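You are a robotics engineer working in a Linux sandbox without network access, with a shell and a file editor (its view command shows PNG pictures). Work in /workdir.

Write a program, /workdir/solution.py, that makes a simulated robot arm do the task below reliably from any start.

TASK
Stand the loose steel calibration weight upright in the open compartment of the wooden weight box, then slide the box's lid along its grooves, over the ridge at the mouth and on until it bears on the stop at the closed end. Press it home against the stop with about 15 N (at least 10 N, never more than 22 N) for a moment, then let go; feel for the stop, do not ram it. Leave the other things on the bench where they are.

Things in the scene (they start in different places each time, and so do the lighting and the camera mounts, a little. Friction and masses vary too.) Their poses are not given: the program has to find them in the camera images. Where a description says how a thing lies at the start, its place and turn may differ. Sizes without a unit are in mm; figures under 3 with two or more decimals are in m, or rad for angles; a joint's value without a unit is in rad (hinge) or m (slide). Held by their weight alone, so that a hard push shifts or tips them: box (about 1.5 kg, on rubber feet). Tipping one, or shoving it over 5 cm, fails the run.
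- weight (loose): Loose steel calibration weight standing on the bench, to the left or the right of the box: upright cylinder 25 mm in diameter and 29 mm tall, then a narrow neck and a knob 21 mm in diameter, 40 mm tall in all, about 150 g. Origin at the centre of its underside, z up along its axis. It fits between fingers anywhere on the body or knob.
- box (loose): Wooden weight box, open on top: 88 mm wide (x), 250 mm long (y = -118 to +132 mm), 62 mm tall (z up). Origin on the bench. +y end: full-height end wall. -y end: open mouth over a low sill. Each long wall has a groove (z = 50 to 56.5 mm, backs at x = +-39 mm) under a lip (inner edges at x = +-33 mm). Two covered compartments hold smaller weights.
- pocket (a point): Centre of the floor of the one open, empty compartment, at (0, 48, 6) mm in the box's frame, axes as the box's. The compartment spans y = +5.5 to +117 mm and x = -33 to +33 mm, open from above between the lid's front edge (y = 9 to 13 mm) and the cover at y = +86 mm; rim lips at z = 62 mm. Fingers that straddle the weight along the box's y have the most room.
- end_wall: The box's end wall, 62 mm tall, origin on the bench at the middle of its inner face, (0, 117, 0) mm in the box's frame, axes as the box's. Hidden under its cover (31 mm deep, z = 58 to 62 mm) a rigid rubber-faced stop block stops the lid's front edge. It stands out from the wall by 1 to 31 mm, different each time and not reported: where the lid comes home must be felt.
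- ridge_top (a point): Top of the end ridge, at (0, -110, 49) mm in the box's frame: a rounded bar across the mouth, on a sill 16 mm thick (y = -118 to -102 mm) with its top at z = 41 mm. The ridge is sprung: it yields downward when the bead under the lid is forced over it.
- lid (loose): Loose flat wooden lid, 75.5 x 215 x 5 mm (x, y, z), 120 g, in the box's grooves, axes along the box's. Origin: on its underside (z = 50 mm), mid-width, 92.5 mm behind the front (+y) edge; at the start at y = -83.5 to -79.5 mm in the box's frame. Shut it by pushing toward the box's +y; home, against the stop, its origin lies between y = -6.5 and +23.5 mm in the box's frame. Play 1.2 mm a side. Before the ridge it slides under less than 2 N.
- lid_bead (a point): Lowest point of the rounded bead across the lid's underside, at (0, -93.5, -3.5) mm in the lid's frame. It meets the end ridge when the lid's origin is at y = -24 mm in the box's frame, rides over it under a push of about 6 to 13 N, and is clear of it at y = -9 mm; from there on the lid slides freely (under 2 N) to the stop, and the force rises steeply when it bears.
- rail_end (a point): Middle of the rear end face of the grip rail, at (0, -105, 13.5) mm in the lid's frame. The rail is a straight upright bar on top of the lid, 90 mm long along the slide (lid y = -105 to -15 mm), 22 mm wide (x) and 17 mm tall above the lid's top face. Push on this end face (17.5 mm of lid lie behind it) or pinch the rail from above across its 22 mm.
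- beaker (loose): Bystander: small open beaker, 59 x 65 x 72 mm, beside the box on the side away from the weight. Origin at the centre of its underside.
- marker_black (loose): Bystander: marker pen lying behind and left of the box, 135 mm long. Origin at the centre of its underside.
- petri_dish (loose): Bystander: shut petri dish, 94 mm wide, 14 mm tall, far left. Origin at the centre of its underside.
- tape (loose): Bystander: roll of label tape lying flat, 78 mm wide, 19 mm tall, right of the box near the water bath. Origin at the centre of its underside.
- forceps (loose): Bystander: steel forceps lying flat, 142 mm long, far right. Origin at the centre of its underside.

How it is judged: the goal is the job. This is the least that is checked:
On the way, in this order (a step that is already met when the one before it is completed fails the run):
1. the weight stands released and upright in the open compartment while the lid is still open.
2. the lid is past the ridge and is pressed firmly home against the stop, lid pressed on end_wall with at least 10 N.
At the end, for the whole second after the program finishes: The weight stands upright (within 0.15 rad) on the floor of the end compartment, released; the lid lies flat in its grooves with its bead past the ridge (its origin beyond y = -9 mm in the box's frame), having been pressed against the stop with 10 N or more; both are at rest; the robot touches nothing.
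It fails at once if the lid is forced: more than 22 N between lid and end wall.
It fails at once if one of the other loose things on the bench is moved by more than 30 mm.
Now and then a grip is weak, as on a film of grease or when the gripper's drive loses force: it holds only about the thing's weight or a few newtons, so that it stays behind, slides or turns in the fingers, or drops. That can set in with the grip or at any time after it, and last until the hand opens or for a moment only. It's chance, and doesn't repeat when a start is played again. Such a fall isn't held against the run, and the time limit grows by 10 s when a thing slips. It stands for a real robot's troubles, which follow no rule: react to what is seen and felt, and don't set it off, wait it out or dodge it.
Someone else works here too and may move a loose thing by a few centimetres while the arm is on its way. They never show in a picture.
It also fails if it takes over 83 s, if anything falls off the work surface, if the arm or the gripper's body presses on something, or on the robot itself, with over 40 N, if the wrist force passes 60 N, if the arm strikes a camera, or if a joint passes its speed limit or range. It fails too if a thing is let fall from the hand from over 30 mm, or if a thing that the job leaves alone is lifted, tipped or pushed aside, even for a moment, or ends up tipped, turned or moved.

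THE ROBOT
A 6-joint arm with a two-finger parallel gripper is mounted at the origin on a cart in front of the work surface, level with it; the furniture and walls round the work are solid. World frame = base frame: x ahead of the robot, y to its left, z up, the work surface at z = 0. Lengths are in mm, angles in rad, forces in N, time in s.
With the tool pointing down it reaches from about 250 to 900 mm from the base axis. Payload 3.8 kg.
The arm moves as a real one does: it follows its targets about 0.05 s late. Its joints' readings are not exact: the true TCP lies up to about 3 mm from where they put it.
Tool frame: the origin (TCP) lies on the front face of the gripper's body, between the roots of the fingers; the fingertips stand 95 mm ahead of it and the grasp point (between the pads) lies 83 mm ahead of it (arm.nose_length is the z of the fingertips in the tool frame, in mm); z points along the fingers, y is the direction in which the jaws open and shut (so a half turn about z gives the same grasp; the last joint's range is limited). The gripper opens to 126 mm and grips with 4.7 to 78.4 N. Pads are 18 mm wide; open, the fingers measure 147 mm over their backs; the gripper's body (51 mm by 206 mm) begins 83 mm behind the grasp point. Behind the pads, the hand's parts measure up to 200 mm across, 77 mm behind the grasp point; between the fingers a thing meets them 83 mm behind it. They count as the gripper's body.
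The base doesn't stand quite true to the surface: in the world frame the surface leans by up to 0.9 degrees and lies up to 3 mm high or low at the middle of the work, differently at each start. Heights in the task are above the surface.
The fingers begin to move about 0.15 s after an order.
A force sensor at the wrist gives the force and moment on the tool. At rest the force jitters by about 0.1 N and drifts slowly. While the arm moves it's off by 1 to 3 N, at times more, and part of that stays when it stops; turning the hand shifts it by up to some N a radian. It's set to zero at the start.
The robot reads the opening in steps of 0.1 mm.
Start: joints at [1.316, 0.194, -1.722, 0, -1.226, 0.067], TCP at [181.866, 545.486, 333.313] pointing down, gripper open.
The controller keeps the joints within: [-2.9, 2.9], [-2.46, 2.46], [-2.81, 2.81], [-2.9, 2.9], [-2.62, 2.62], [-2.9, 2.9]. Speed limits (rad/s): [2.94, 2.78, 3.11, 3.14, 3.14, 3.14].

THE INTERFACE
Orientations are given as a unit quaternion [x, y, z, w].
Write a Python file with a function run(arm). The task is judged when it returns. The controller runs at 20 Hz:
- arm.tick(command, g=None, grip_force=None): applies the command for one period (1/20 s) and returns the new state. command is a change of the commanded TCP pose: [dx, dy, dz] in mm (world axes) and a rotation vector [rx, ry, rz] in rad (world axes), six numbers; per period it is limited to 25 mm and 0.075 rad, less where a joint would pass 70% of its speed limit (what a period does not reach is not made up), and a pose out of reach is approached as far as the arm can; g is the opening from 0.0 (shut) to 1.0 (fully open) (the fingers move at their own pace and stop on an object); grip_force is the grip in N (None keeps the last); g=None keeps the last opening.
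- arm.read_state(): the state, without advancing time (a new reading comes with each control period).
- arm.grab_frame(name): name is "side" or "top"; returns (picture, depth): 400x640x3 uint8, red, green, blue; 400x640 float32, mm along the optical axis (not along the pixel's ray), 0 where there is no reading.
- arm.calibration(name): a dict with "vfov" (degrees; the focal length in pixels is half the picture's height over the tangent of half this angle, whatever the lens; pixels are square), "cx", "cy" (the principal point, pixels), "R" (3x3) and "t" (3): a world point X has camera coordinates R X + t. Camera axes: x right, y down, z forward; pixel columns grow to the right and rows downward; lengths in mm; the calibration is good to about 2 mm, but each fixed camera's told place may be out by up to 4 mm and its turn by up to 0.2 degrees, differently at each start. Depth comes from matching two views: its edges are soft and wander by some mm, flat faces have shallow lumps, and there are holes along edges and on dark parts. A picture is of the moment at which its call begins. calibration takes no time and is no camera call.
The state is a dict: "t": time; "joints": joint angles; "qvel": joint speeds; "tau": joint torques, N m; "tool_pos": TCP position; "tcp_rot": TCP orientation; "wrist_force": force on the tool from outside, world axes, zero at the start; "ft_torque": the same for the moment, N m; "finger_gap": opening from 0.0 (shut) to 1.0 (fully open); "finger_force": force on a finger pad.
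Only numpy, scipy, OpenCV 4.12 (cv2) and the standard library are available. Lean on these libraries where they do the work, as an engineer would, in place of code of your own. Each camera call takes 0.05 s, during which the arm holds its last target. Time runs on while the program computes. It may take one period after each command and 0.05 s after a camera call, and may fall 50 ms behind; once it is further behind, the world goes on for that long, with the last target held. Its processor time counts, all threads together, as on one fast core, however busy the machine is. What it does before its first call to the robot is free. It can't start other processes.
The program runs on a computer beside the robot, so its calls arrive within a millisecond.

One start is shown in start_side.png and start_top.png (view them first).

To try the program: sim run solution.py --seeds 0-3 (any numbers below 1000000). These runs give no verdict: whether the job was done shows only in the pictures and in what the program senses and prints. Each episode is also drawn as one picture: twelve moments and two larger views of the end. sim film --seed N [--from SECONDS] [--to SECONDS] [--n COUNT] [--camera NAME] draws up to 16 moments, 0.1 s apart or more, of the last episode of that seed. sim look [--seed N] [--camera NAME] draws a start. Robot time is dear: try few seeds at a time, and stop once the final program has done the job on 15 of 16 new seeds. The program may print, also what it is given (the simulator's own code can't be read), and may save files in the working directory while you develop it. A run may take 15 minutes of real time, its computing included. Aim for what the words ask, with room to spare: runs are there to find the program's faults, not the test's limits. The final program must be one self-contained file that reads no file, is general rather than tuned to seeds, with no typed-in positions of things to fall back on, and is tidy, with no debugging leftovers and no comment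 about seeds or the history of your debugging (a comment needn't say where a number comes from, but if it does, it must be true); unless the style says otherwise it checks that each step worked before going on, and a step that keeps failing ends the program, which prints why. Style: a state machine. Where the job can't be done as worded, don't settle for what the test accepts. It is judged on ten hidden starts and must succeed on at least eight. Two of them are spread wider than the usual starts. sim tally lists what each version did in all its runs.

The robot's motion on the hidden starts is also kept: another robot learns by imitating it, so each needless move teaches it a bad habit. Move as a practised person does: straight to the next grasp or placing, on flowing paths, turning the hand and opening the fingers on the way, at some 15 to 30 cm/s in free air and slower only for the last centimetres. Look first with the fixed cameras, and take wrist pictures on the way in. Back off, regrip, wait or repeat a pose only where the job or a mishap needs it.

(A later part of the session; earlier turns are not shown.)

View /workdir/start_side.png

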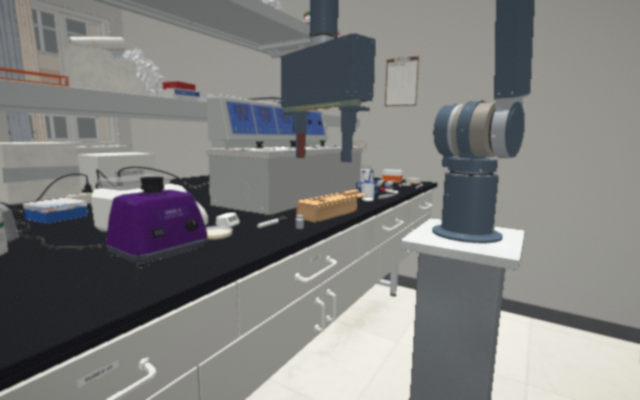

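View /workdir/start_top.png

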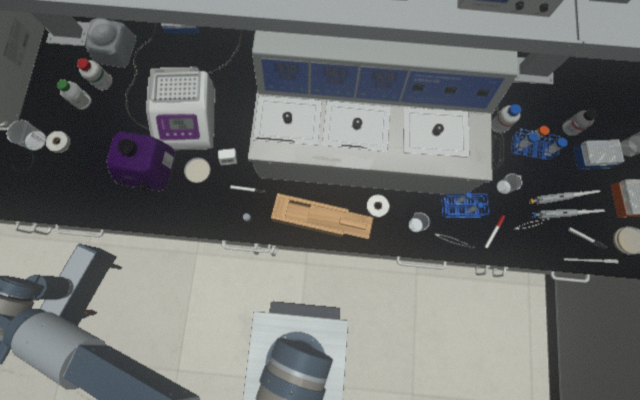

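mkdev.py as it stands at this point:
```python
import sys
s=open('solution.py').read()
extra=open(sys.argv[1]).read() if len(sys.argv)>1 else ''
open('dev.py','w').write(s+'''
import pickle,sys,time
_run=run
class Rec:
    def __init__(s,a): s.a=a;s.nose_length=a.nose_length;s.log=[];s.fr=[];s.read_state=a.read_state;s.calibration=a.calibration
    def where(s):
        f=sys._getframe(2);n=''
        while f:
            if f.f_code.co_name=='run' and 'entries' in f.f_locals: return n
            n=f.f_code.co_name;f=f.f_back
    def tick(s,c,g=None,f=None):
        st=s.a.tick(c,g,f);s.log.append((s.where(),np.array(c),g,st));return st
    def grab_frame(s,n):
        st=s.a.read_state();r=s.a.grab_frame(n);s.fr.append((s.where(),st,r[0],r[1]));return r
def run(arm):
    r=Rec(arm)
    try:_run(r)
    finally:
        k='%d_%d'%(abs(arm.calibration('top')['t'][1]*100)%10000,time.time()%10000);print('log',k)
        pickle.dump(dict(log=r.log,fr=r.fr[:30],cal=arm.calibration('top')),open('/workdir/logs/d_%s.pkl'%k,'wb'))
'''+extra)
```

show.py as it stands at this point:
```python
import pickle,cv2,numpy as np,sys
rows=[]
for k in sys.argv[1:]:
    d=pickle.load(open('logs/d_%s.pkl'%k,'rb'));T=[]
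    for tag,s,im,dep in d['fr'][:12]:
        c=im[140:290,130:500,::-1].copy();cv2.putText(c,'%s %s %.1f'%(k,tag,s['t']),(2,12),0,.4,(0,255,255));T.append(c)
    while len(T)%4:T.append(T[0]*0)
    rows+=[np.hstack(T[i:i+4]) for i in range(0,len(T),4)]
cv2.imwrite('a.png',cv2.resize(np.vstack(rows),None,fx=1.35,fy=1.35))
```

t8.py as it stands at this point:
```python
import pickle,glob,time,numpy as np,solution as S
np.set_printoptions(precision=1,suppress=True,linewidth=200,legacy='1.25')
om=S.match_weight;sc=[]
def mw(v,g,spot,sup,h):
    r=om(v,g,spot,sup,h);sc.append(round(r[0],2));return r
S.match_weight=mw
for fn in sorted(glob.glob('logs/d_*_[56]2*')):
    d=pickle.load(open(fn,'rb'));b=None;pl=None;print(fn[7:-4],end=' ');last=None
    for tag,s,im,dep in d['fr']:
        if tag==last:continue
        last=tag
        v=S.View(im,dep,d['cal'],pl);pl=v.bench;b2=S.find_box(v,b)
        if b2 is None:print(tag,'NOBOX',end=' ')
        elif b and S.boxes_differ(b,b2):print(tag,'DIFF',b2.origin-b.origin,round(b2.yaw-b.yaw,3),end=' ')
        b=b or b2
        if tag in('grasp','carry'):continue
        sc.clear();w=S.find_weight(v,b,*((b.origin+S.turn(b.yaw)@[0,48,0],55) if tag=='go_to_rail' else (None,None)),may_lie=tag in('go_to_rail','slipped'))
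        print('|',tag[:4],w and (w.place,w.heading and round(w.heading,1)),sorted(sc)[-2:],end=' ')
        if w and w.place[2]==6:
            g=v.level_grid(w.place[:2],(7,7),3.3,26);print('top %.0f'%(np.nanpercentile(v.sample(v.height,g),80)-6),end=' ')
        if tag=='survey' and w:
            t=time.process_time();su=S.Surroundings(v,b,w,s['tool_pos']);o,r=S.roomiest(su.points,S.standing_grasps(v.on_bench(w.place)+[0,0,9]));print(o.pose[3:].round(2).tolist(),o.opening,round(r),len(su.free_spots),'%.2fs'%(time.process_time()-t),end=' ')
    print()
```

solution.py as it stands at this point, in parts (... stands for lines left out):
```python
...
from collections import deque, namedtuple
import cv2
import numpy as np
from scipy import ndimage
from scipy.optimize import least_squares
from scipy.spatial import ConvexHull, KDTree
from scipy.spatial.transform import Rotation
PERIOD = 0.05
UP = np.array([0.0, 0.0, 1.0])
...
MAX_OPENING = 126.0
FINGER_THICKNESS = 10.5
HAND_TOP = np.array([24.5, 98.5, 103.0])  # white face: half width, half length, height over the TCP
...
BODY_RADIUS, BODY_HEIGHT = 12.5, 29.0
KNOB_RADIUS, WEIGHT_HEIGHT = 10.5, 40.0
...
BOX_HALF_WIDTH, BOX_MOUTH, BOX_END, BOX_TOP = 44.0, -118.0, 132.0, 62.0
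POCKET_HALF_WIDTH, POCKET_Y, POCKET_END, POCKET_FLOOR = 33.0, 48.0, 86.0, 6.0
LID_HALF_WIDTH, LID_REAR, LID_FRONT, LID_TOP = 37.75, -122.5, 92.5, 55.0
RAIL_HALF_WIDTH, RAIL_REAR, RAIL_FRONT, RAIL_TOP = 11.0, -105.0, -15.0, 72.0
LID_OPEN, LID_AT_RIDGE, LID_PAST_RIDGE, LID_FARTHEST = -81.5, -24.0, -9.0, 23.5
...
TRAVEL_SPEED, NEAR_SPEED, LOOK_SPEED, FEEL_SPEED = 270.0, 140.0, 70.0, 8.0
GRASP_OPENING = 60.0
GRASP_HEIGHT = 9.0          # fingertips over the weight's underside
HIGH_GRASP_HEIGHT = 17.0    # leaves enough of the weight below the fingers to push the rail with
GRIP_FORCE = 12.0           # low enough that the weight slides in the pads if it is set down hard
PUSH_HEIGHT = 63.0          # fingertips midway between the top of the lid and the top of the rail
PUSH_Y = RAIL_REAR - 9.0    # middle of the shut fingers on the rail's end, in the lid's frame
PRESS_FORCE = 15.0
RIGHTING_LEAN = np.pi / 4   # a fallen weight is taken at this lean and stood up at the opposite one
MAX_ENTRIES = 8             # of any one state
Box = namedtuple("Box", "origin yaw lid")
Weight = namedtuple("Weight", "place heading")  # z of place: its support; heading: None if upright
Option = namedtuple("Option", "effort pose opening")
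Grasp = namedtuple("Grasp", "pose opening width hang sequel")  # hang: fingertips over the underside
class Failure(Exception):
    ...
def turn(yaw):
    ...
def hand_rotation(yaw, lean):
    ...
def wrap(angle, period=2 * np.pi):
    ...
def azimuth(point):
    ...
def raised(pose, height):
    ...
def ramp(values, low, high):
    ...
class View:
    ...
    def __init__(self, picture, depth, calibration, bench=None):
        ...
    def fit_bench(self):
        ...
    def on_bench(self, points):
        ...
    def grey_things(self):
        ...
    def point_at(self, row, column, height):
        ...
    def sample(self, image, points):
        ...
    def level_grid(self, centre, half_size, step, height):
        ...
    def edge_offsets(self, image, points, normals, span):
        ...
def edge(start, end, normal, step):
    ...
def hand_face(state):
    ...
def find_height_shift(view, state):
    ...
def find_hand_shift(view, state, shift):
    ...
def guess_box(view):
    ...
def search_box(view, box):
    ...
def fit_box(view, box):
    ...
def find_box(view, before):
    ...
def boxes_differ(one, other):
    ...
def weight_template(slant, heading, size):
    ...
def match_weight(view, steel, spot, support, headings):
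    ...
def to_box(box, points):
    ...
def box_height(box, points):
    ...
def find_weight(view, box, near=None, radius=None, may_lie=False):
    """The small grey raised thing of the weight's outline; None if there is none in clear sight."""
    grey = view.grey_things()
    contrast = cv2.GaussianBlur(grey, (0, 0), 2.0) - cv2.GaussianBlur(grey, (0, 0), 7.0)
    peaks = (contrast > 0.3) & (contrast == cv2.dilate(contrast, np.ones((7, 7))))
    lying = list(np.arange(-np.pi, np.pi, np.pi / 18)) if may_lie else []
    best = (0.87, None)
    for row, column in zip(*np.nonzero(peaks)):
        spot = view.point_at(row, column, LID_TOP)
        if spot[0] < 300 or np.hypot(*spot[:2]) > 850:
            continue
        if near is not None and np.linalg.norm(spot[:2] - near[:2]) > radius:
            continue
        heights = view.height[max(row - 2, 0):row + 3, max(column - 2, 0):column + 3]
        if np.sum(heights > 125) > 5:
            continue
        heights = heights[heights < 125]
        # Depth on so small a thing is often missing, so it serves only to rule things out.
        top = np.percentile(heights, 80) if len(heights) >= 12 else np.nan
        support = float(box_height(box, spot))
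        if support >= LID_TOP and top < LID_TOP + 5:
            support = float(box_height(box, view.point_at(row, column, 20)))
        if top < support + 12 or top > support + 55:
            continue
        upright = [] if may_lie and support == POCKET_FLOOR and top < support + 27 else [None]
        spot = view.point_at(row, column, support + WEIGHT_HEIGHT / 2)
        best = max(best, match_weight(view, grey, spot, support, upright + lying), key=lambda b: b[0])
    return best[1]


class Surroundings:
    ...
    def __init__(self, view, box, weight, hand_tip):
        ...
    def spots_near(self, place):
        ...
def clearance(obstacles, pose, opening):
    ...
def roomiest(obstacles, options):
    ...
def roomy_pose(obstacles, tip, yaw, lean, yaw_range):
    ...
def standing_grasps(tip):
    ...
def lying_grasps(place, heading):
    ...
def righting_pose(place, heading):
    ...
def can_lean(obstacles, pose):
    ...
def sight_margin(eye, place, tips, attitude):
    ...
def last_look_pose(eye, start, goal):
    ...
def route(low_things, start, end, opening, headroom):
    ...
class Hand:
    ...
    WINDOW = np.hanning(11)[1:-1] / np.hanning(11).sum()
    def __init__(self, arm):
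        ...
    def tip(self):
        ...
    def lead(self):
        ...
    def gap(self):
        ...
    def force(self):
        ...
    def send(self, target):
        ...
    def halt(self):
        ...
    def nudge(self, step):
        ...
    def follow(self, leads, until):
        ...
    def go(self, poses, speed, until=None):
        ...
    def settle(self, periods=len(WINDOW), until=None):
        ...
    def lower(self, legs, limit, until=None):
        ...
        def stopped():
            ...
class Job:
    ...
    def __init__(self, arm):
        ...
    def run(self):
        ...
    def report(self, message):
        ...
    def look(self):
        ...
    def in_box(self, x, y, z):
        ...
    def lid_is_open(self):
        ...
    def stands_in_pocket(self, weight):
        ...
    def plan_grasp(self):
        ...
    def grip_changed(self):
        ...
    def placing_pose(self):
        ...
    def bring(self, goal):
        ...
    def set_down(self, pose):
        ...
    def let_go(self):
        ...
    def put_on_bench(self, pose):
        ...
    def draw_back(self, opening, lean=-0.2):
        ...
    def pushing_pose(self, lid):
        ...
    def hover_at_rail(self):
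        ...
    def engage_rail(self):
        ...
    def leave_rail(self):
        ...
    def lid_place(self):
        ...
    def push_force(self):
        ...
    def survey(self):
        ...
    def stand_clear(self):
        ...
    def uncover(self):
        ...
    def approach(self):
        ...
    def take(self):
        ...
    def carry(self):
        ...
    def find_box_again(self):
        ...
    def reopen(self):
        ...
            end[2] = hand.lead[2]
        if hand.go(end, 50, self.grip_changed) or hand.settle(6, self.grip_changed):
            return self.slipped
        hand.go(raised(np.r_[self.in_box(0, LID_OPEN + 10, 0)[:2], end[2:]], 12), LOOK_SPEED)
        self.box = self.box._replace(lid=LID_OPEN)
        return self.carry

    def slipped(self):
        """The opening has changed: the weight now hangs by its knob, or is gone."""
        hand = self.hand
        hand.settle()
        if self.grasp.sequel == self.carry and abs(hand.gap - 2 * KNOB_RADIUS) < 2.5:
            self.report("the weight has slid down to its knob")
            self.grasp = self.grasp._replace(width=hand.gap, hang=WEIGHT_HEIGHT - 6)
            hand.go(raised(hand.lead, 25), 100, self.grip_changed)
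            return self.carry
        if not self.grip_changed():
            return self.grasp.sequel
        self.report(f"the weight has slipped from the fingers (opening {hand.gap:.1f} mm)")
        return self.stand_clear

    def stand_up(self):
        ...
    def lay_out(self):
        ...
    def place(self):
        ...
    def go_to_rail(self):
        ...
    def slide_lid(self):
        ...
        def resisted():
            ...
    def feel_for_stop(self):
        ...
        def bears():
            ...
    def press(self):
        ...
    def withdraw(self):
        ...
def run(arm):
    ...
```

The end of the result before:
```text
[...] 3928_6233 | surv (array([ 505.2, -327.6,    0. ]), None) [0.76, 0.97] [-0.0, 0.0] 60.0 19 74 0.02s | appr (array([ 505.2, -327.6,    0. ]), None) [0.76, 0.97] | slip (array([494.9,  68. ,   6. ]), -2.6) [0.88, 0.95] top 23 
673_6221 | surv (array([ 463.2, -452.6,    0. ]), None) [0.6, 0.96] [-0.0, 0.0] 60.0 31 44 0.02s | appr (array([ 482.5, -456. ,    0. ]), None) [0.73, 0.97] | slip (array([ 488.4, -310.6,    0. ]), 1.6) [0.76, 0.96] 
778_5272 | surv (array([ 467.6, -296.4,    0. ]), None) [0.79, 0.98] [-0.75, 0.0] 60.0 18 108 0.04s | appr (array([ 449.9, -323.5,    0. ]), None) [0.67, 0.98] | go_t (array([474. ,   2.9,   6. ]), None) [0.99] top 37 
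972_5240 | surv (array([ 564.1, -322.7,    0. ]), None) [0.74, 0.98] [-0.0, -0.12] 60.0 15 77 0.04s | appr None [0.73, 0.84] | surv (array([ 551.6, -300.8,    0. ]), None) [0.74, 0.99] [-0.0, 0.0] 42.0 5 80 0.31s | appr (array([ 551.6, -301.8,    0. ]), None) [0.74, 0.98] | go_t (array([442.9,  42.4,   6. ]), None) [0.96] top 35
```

```bash
cd /workdir; cat > t9.py <<'E'
import pickle,glob,time,numpy as np,solution as S,cv2
om=S.match_weight;T=[]
def mw(v,g,spot,sup,h):
    r=om(v,g,spot,sup,h)
    if .8<r[0]<.93 and len(T)<16:
        G=v.level_grid(spot[:2],(60,60),.5,20)[::-1,::-1];o=np.vstack([v.sample(im[...,::-1].copy(),G),cv2.cvtColor((v.sample(g,G)*255).astype('u1'),cv2.COLOR_GRAY2BGR)]);cv2.putText(o,'%.2f %d %d %s'%(r[0],*spot[:2],r[1].heading is None),(2,14),0,.5,(0,255,255));T.append(o)
    return r
S.match_weight=mw
for fn in sorted(glob.glob('logs/d_*_[56]2*')):
    d=pickle.load(open(fn,'rb'));b=None;last=None
    for tag,s,im,dep in d['fr']:
        if tag==last or tag not in('survey','slipped'):continue
        last=tag;v=S.View(im,dep,d['cal']);b=S.find_box(v,b);S.find_weight(v,b,may_lie=tag!='survey')
T+=[T[0]*0]*16
cv2.imwrite('a.png',np.vstack([np.hstack(T[:8]),np.hstack(T[8:16])]))
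E
python3 t9.py
```

View /workdir/a.png

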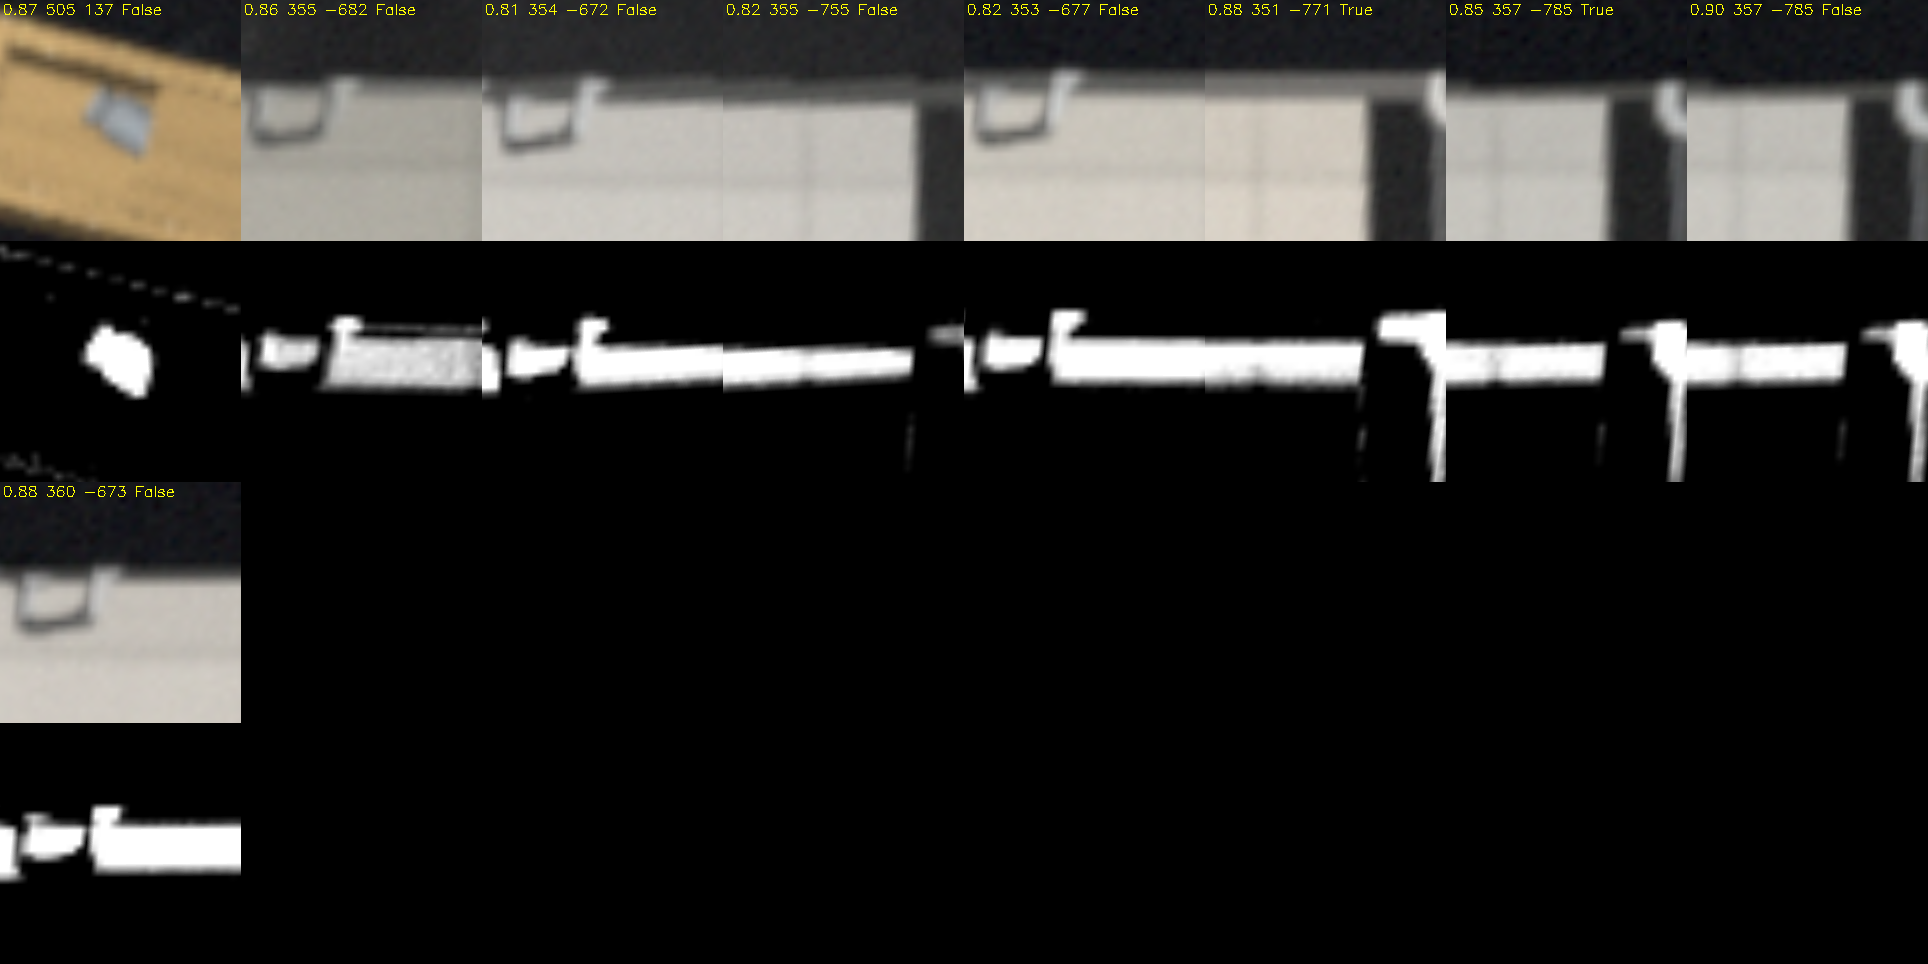

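```bash
cd /workdir; python3 - <<'E'
s=open('solution.py').read()
def rep(a,b):
    global s
    assert s.count(a)==1,(a,s.count(a))
    s=s.replace(a,b)
rep('''        heights = view.height[max(row - 2, 0):row + 3, max(column - 2, 0):column + 3]
        if np.sum(heights > 125) > 5:
            continue
''','''        around = view.height[max(row - 7, 0):row + 8, max(column - 7, 0):column + 8]
        heights = around[5:-5, 5:-5]
        if np.sum(heights > 125) > 5 or np.sum(around < -40) > 30:  # on the arm, or off the bench
            continue
''')
rep('''        upright = [] if may_lie and support == POCKET_FLOOR and top < support + 27 else [None]
        spot = view.point_at(row, column, support + WEIGHT_HEIGHT / 2)
''','''        spot = view.point_at(row, column, support + WEIGHT_HEIGHT / 2)
        # At the pocket's edge a fallen weight can be half hidden and look as short as an upright one.
        at_edge = support == POCKET_FLOOR and np.hypot(*(to_box(box, spot)[:2] - [0, POCKET_Y])) > 12
        upright = [] if at_edge and top < support + 27 else [None]
''')
rep("best = (0.87, None)","best = (0.86, None)")
open('solution.py','w').write(s)
d=open('drop.py').read();open('drop.py','w').write(d[:d.index('def slipped')])
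E
python3 t8.py | grep -o '\[0\.[0-9]*, 0\.[0-9]*\]' | sort | tail -4
python3 mkdev.py; sim run dev.py --seeds 17; python3 mkdev.py drop.py;  sim run dev.py --seeds 15-16;sim run dev.py --seeds 20-22
```

```text
[0.75, 0.97]
[0.75, 0.97]
[0.76, 0.98]
[0.84, 0.96]
seed 17: ran (28.37 s, 0.57 s of it while the program computed)
  peaks (forces smoothed over 0.04 s; joint_speed as a share of its limit): {'wrist_N': 16.32, 'joint_speed': 0.44}
  printed:
      0.0 s  the weight is under the lid's overhang or too near it
     18.6 s  weight set down, +1.2 mm from the expected height
     26.1 s  pressed home at y = 3.8 mm with 15.6 N
     27.1 s  done
    log 208_6545
seed 17 drawn, picture: /workdir/pics/film_35_17.png
1 run
seed 15: ran (39.22 s, 1.57 s of it while the program computed)
  peaks (forces smoothed over 0.04 s; joint_speed as a share of its limit): {'wrist_N': 16.36, 'joint_speed': 0.56}
  printed:
    drop after 29
      8.3 s  the weight has slipped from the fingers (opening 0.5 mm)
     28.2 s  weight set down, +1.2 mm from the expected height
     36.9 s  pressed home at y = 12.9 mm with 14.0 N
     37.9 s  done
    log 1523_6576
seed 16: ran (52.94 s, 1.69 s of it while the program computed)
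  peaks (forces smoothed over 0.04 s; joint_speed as a share of its limit): {'wrist_N': 20.71, 'joint_speed': 0.69}; upsets: ['weight was moved 20 mm at 3.3 s']
  printed:
      4.3 s  the weight has been moved by 20 mm
    drop after 35
      8.8 s  the weight has slipped from the fingers (opening 0.5 mm)
     39.8 s  weight set down, +3.9 mm from the expected height
     50.6 s  pressed home at y = 24.6 mm with 13.9 N
     51.6 s  done
    log 673_6581
seed 15 drawn, picture: /workdir/pics/film_37_15.png
seed 16 drawn, picture: /workdir/pics/film_37_16.png
2 run
seed 20: ran (46.99 s, 1.79 s of it while the program computed)
  peaks (forces smoothed over 0.04 s; joint_speed as a share of its limit): {'wrist_N': 21.24, 'joint_speed': 0.58}; upsets: ['weight was moved 26 mm at 1.0 s']
  printed:
      1.7 s  the weight has been moved by 27 mm
    drop after 23
      5.3 s  the weight has slipped from the fingers (opening 0.5 mm)
     36.3 s  weight set down, +1.7 mm from the expected height
     44.7 s  pressed home at y = 5.8 mm with 16.9 N
     45.7 s  done
    log 1491_6614
seed 21: ran (10.84 s, 0.49 s of it while the program computed)
  peaks (forces smoothed over 0.04 s; joint_speed as a share of its limit): {'wrist_N': 2.63, 'joint_speed': 0.38}
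  printed:
    drop after 25
      7.7 s  the weight has slipped from the fingers (opening 0.5 mm)
    Stopped: the fingers have no room round the weight
    log 3928_6593
seed 22: ran (50.7 s, 1.5 s of it while the program computed)
  peaks (forces smoothed over 0.04 s; joint_speed as a share of its limit): {'wrist_N': 17.06, 'joint_speed': 0.69}
  printed:
    drop after 17
      7.2 s  the weight has slipped from the fingers (opening 0.5 mm)
     38.5 s  weight set down, +0.5 mm from the expected height
     48.4 s  pressed home at y = 21.9 mm with 14.1 N
     49.4 s  done
    log 3272_6615
seed 20 drawn, picture: /workdir/pics/film_40_20.png
seed 21 drawn, picture: /workdir/pics/film_40_21.png
seed 22 drawn, picture: /workdir/pics/film_40_22.png
3 run
```

```bash
cd /workdir; python3 show.py 208_6545 673_6581 3928_6593; sim film --seed 22 --from 8 --to 38 --n 16; cat > st.py <<'E'
import pickle,sys,numpy as np
from scipy.spatial.transform import Rotation as Rot
np.set_printoptions(precision=2,suppress=True,linewidth=200,legacy='1.25')
import itertools
for k in sys.argv[1:]:
  d=pickle.load(open('logs/d_%s.pkl'%k,'rb'));print(k)
  p=d['log'][0][3]['tool_pos'].copy();R=Rot.from_quat(d['log'][0][3]['tcp_rot'])
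  for tag,g in itertools.groupby(d['log'],lambda l:l[0]):
    g=list(g);J=np.array([l[3]['joints'] for l in g]);F=np.array([l[3]['wrist_force'] for l in g])
    for l in g:p+=l[1][:3];R=Rot.from_rotvec(l[1][3:])*R
    s=g[-1][3]
    print('  %-14s %5.1f-%5.1f'%(tag,g[0][3]['t'],s['t']),s['tool_pos'].round(),'drift %.1f %.3f'%(np.linalg.norm(p-s['tool_pos']),(R*Rot.from_quat(s['tcp_rot']).inv()).magnitude()),'q5max %.2f'%J[:,4].max(),'q3 %.2f q4 %.2f q6 %.2f'%(J[:,2].min(),abs(J[:,3]).max(),abs(J[:,5]).max()),'qd %.1f'%max(abs(l[3]['qvel']).max() for l in g),'dF %.0f'%np.linalg.norm(F-F[0],axis=1).max())
E
python3 st.py 208_6545 673_6581 3272_6615 1491_6614
```

View /workdir/a.png

```text
picture: /workdir/pics/part_0_22.png
208_6545
  uncover          0.2-  6.3 [ 446. -228.  161.] drift 9.6 0.004 q5max -0.83 q3 -2.34 q4 0.00 q6 0.42 qd 0.8 dF 4
  stand_clear      6.3-  7.5 [ 278. -234.  232.] drift 6.1 0.009 q5max -0.87 q3 -2.37 q4 0.17 q6 0.78 qd 0.9 dF 3
  approach         8.1-  9.5 [ 370. -289.  160.] drift 5.2 0.027 q5max -0.86 q3 -2.37 q4 0.21 q6 1.93 qd 1.2 dF 3
  take             9.6- 11.2 [ 433. -254.  109.] drift 1.2 0.002 q5max -0.74 q3 -2.08 q4 0.15 q6 1.93 qd 0.6 dF 2
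  reopen          11.3- 16.0 [ 454. -165.  170.] drift 3.7 0.002 q5max -0.74 q3 -2.11 q4 0.00 q6 1.66 qd 1.4 dF 4
  carry           16.0- 16.9 [469. -35. 204.] drift 11.8 0.013 q5max -0.86 q3 -2.10 q4 0.00 q6 0.18 qd 0.6 dF 3
  place           17.0- 19.5 [461. -35. 156.] drift 7.4 0.000 q5max -0.73 q3 -2.15 q4 0.00 q6 0.09 qd 0.3 dF 12
  go_to_rail      19.5- 20.8 [ 442. -287.  187.] drift 6.6 0.007 q5max -0.84 q3 -2.13 q4 0.00 q6 0.42 qd 0.6 dF 2
  slide_lid       20.9- 23.2 [ 450. -215.  156.] drift 2.0 0.005 q5max -0.83 q3 -2.06 q4 0.00 q6 0.42 qd 0.1 dF 16
  feel_for_stop   23.3- 25.3 [ 451. -194.  156.] drift 1.1 0.002 q5max -0.83 q3 -2.07 q4 0.00 q6 0.28 qd 0.0 dF 8
  press           25.4- 26.1 [ 451. -194.  156.] drift 1.4 0.004 q5max -0.83 q3 -2.07 q4 0.00 q6 0.25 qd 0.0 dF 6
  withdraw        26.2- 27.1 [ 451. -200.  203.] drift 3.2 0.007 q5max -0.83 q3 -2.07 q4 0.00 q6 0.26 qd 0.3 dF 17
673_6581
  approach         0.2-  4.3 [ 366. -452.  165.] drift 7.1 0.014 q5max -0.76 q3 -2.50 q4 0.29 q6 1.15 qd 1.1 dF 5
  take             4.4-  6.2 [ 488. -451.  108.] drift 1.4 0.002 q5max -0.76 q3 -1.90 q4 0.27 q6 1.09 qd 0.6 dF 2
  carry            6.3-  8.3 [517. -48. 203.] drift 13.3 0.002 q5max -0.89 q3 -1.98 q4 0.00 q6 0.69 qd 0.6 dF 3
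  slipped          8.4-  8.8 [520.  21. 197.] drift 4.3 0.004 q5max -0.93 q3 -1.98 q4 0.00 q6 0.20 qd 0.6 dF 2
  stand_clear      8.8- 10.2 [281.  18. 229.] drift 5.2 0.014 q5max -0.86 q3 -2.58 q4 0.06 q6 0.29 qd 1.0 dF 3
  take            10.9- 15.3 [522. -25. 156.] drift 1.2 0.002 q5max -0.85 q3 -2.58 q4 0.06 q6 0.29 qd 0.6 dF 2
  lay_out         15.4- 18.3 [432. 118.  99.] drift 0.4 0.002 q5max -0.68 q3 -2.19 q4 0.00 q6 0.09 qd 0.5 dF 21
  stand_clear     18.4- 20.0 [276. 121. 229.] drift 4.9 0.014 q5max -0.68 q3 -2.54 q4 0.15 q6 0.72 qd 1.3 dF 3
  take            20.7- 24.6 [409. 172.  81.] drift 3.7 0.027 q5max -0.78 q3 -2.58 q4 0.82 q6 2.66 qd 2.2 dF 5
  stand_up        24.6- 30.1 [ 415. -295.   83.] drift 2.7 0.028 q5max -0.91 q3 -2.23 q4 0.82 q6 2.66 qd 1.0 dF 16
  stand_clear     30.2- 33.0 [ 271. -232.  232.] drift 6.6 0.032 q5max -0.89 q3 -2.37 q4 0.71 q6 0.81 qd 1.7 dF 9
  approach        33.6- 34.3 [ 331. -188.  159.] drift 12.7 0.028 q5max -0.63 q3 -2.41 q4 0.20 q6 0.81 qd 0.7 dF 2
  take            34.4- 36.2 [ 439. -236.  109.] drift 3.7 0.028 q5max -0.63 q3 -2.39 q4 0.20 q6 0.66 qd 0.5 dF 3
  carry           36.2- 38.1 [522.  67. 195.] drift 11.2 0.035 q5max -0.75 q3 -2.06 q4 0.00 q6 0.45 qd 0.6 dF 3
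  place           38.2- 40.7 [522.  71. 159.] drift 5.3 0.029 q5max -0.78 q3 -1.99 q4 0.02 q6 0.27 qd 0.3 dF 20
  go_to_rail      40.7- 42.0 [ 499. -181.  194.] drift 9.3 0.021 q5max -0.89 q3 -1.98 q4 0.02 q6 0.26 qd 0.5 dF 3
  slide_lid       42.1- 44.5 [ 507. -108.  163.] drift 5.2 0.027 q5max -0.87 q3 -2.00 q4 0.01 q6 0.21 qd 0.1 dF 15
  feel_for_stop   44.5- 44.6 [ 507. -106.  162.] drift 5.0 0.027 q5max -0.87 q3 -2.00 q4 0.01 q6 0.07 qd 0.0 dF 3
  press           44.6- 45.4 [ 507. -100.  162.] drift 3.9 0.029 q5max -0.87 q3 -2.00 q4 0.01 q6 0.07 qd 0.0 dF 6
  feel_for_stop   45.5- 49.9 [510. -66. 161.] drift 3.8 0.028 q5max -0.87 q3 -2.00 q4 0.01 q6 0.06 qd 0.0 dF 5
  press           49.9- 50.6 [511. -65. 161.] drift 4.1 0.027 q5max -0.87 q3 -2.00 q4 0.01 q6 0.01 qd 0.0 dF 4
  withdraw        50.7- 51.6 [511. -72. 208.] drift 5.2 0.027 q5max -0.87 q3 -2.01 q4 0.01 q6 0.01 qd 0.3 dF 15
3272_6615
  approach         0.1-  3.5 [ 409. -236.  155.] drift 9.3 0.007 q5max -0.60 q3 -2.46 q4 0.22 q6 0.68 qd 0.9 dF 4
  take             3.5-  5.5 [ 517. -335.  101.] drift 1.3 0.002 q5max -0.60 q3 -2.20 q4 0.22 q6 0.68 qd 0.5 dF 2
  carry            5.6-  6.8 [ 517. -184.  199.] drift 14.8 0.011 q5max -0.82 q3 -1.92 q4 0.00 q6 0.51 qd 0.5 dF 3
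  slipped          6.8-  7.2 [ 514. -113.  197.] drift 4.1 0.005 q5max -0.93 q3 -1.97 q4 0.00 q6 0.28 qd 0.5 dF 2
  stand_clear      7.2-  8.7 [ 275. -116.  232.] drift 3.6 0.012 q5max -0.87 q3 -2.52 q4 0.08 q6 0.36 qd 0.9 dF 4
  take             9.1- 14.1 [ 530. -288.   96.] drift 1.2 0.002 q5max -0.80 q3 -2.52 q4 0.09 q6 0.61 qd 0.6 dF 2
  lay_out         14.5- 18.5 [493. 191.  94.] drift 0.6 0.002 q5max -0.73 q3 -2.02 q4 0.00 q6 0.61 qd 0.5 dF 14
  stand_clear     18.6- 20.5 [276. 194. 234.] drift 7.0 0.014 q5max -0.73 q3 -2.46 q4 0.19 q6 0.95 qd 1.4 dF 3
  take            20.9- 25.5 [471. 247.  72.] drift 1.4 0.002 q5max -0.88 q3 -2.47 q4 0.77 q6 0.95 qd 2.0 dF 5
  stand_up        25.7- 29.9 [ 406. -247.   81.] drift 0.7 0.004 q5max -0.90 q3 -2.12 q4 0.77 q6 2.53 qd 1.0 dF 17
  stand_clear     30.0- 32.2 [ 272. -184.  232.] drift 3.2 0.009 q5max -0.86 q3 -2.44 q4 0.74 q6 2.53 qd 2.2 dF 2
  approach        32.6- 33.2 [ 321. -167.  151.] drift 14.2 0.014 q5max -0.60 q3 -2.46 q4 0.18 q6 0.65 qd 0.9 dF 2
  take            33.4- 35.0 [ 432. -187.  101.] drift 1.2 0.003 q5max -0.59 q3 -2.44 q4 0.18 q6 0.57 qd 0.6 dF 3
  carry           35.1- 36.7 [510.  47. 189.] drift 7.8 0.013 q5max -0.70 q3 -2.14 q4 0.00 q6 0.33 qd 0.5 dF 3
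  place           36.8- 39.4 [509.  48. 153.] drift 6.2 0.004 q5max -0.74 q3 -2.04 q4 0.00 q6 0.08 qd 0.3 dF 19
  go_to_rail      39.5- 40.7 [ 532. -204.  187.] drift 7.2 0.008 q5max -0.85 q3 -2.02 q4 0.00 q6 0.38 qd 0.5 dF 2
  slide_lid       40.8- 43.2 [ 527. -130.  155.] drift 2.2 0.005 q5max -0.86 q3 -1.95 q4 0.00 q6 0.39 qd 0.1 dF 14
  feel_for_stop   43.2- 47.5 [523. -91. 154.] drift 1.1 0.003 q5max -0.85 q3 -1.98 q4 0.00 q6 0.26 qd 0.0 dF 6
  press           47.6- 48.4 [523. -90. 155.] drift 2.0 0.005 q5max -0.85 q3 -1.98 q4 0.00 q6 0.19 qd 0.0 dF 7
  withdraw        48.5- 49.4 [524. -98. 202.] drift 3.4 0.008 q5max -0.85 q3 -1.98 q4 0.00 q6 0.20 qd 0.3 dF 15
1491_6614
  approach         0.1-  1.7 [375. 305. 156.] drift 8.8 0.014 q5max -0.62 q3 -2.23 q4 0.31 q6 1.08 qd 1.0 dF 7
  take             1.8-  3.4 [458. 292.  99.] drift 1.3 0.002 q5max -0.62 q3 -2.22 q4 0.31 q6 1.07 qd 0.9 dF 2
  carry            3.5-  4.9 [507.  61. 191.] drift 17.1 0.009 q5max -0.75 q3 -2.01 q4 0.00 q6 0.64 qd 0.5 dF 4
  slipped          5.0-  5.3 [522.  -8. 192.] drift 3.5 0.007 q5max -0.91 q3 -2.01 q4 0.00 q6 0.15 qd 0.5 dF 2
  stand_clear      5.4-  6.8 [275.  -7. 228.] drift 5.2 0.015 q5max -0.86 q3 -2.59 q4 0.03 q6 0.15 qd 1.0 dF 3
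  take             7.4- 12.2 [517. 121.  98.] drift 1.3 0.002 q5max -0.74 q3 -2.59 q4 0.05 q6 0.48 qd 0.6 dF 2
  lay_out         12.2- 14.9 [462. 151.  97.] drift 0.7 0.002 q5max -0.70 q3 -2.11 q4 0.00 q6 0.48 qd 0.9 dF 21
  stand_clear     14.9- 16.7 [273. 154. 228.] drift 5.8 0.014 q5max -0.70 q3 -2.52 q4 0.17 q6 0.84 qd 1.3 dF 4
  take            17.2- 21.3 [440. 207.  75.] drift 1.2 0.002 q5max -0.77 q3 -2.54 q4 0.81 q6 2.65 qd 1.8 dF 5
  stand_up        22.0- 26.8 [ 414. -329.   82.] drift 0.7 0.002 q5max -0.90 q3 -2.17 q4 0.80 q6 2.65 qd 1.0 dF 13
  stand_clear     26.9- 29.7 [ 273. -265.  227.] drift 3.9 0.009 q5max -0.86 q3 -2.33 q4 0.67 q6 0.87 qd 1.8 dF 12
  approach        30.2- 30.9 [ 338. -335.  158.] drift 6.9 0.017 q5max -0.83 q3 -2.33 q4 0.18 q6 0.88 qd 1.0 dF 4
  take            31.0- 32.9 [ 438. -269.  106.] drift 1.7 0.002 q5max -0.74 q3 -2.10 q4 0.01 q6 0.70 qd 0.3 dF 2
  carry           33.0- 34.6 [525. -26. 193.] drift 8.6 0.011 q5max -0.74 q3 -2.04 q4 0.00 q6 0.48 qd 0.5 dF 4
  place           34.7- 37.2 [525. -22. 157.] drift 6.1 0.002 q5max -0.76 q3 -2.00 q4 0.00 q6 0.02 qd 0.3 dF 17
  go_to_rail      37.2- 38.5 [ 530. -275.  193.] drift 6.9 0.008 q5max -0.87 q3 -1.98 q4 0.00 q6 0.42 qd 0.5 dF 2
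  slide_lid       38.6- 41.0 [ 529. -202.  160.] drift 2.8 0.004 q5max -0.88 q3 -1.89 q4 0.00 q6 0.43 qd 0.1 dF 15
  feel_for_stop   41.0- 41.0 [ 529. -201.  160.] drift 2.7 0.004 q5max -0.88 q3 -1.89 q4 0.00 q6 0.31 qd 0.0 dF 0
  press           41.1- 42.0 [ 529. -194.  159.] drift 1.0 0.002 q5max -0.88 q3 -1.90 q4 0.00 q6 0.31 qd 0.0 dF 8
  feel_for_stop   42.0- 44.0 [ 529. -180.  159.] drift 1.1 0.002 q5max -0.88 q3 -1.91 q4 0.00 q6 0.30 qd 0.0 dF 3
  press           44.1- 44.7 [ 529. -179.  159.] drift 1.6 0.004 q5max -0.88 q3 -1.91 q4 0.00 q6 0.27 qd 0.0 dF 9
  withdraw        44.8- 45.7 [ 529. -185.  206.] drift 3.3 0.006 q5max -0.88 q3 -1.91 q4 0.00 q6 0.28 qd 0.3 dF 18
```

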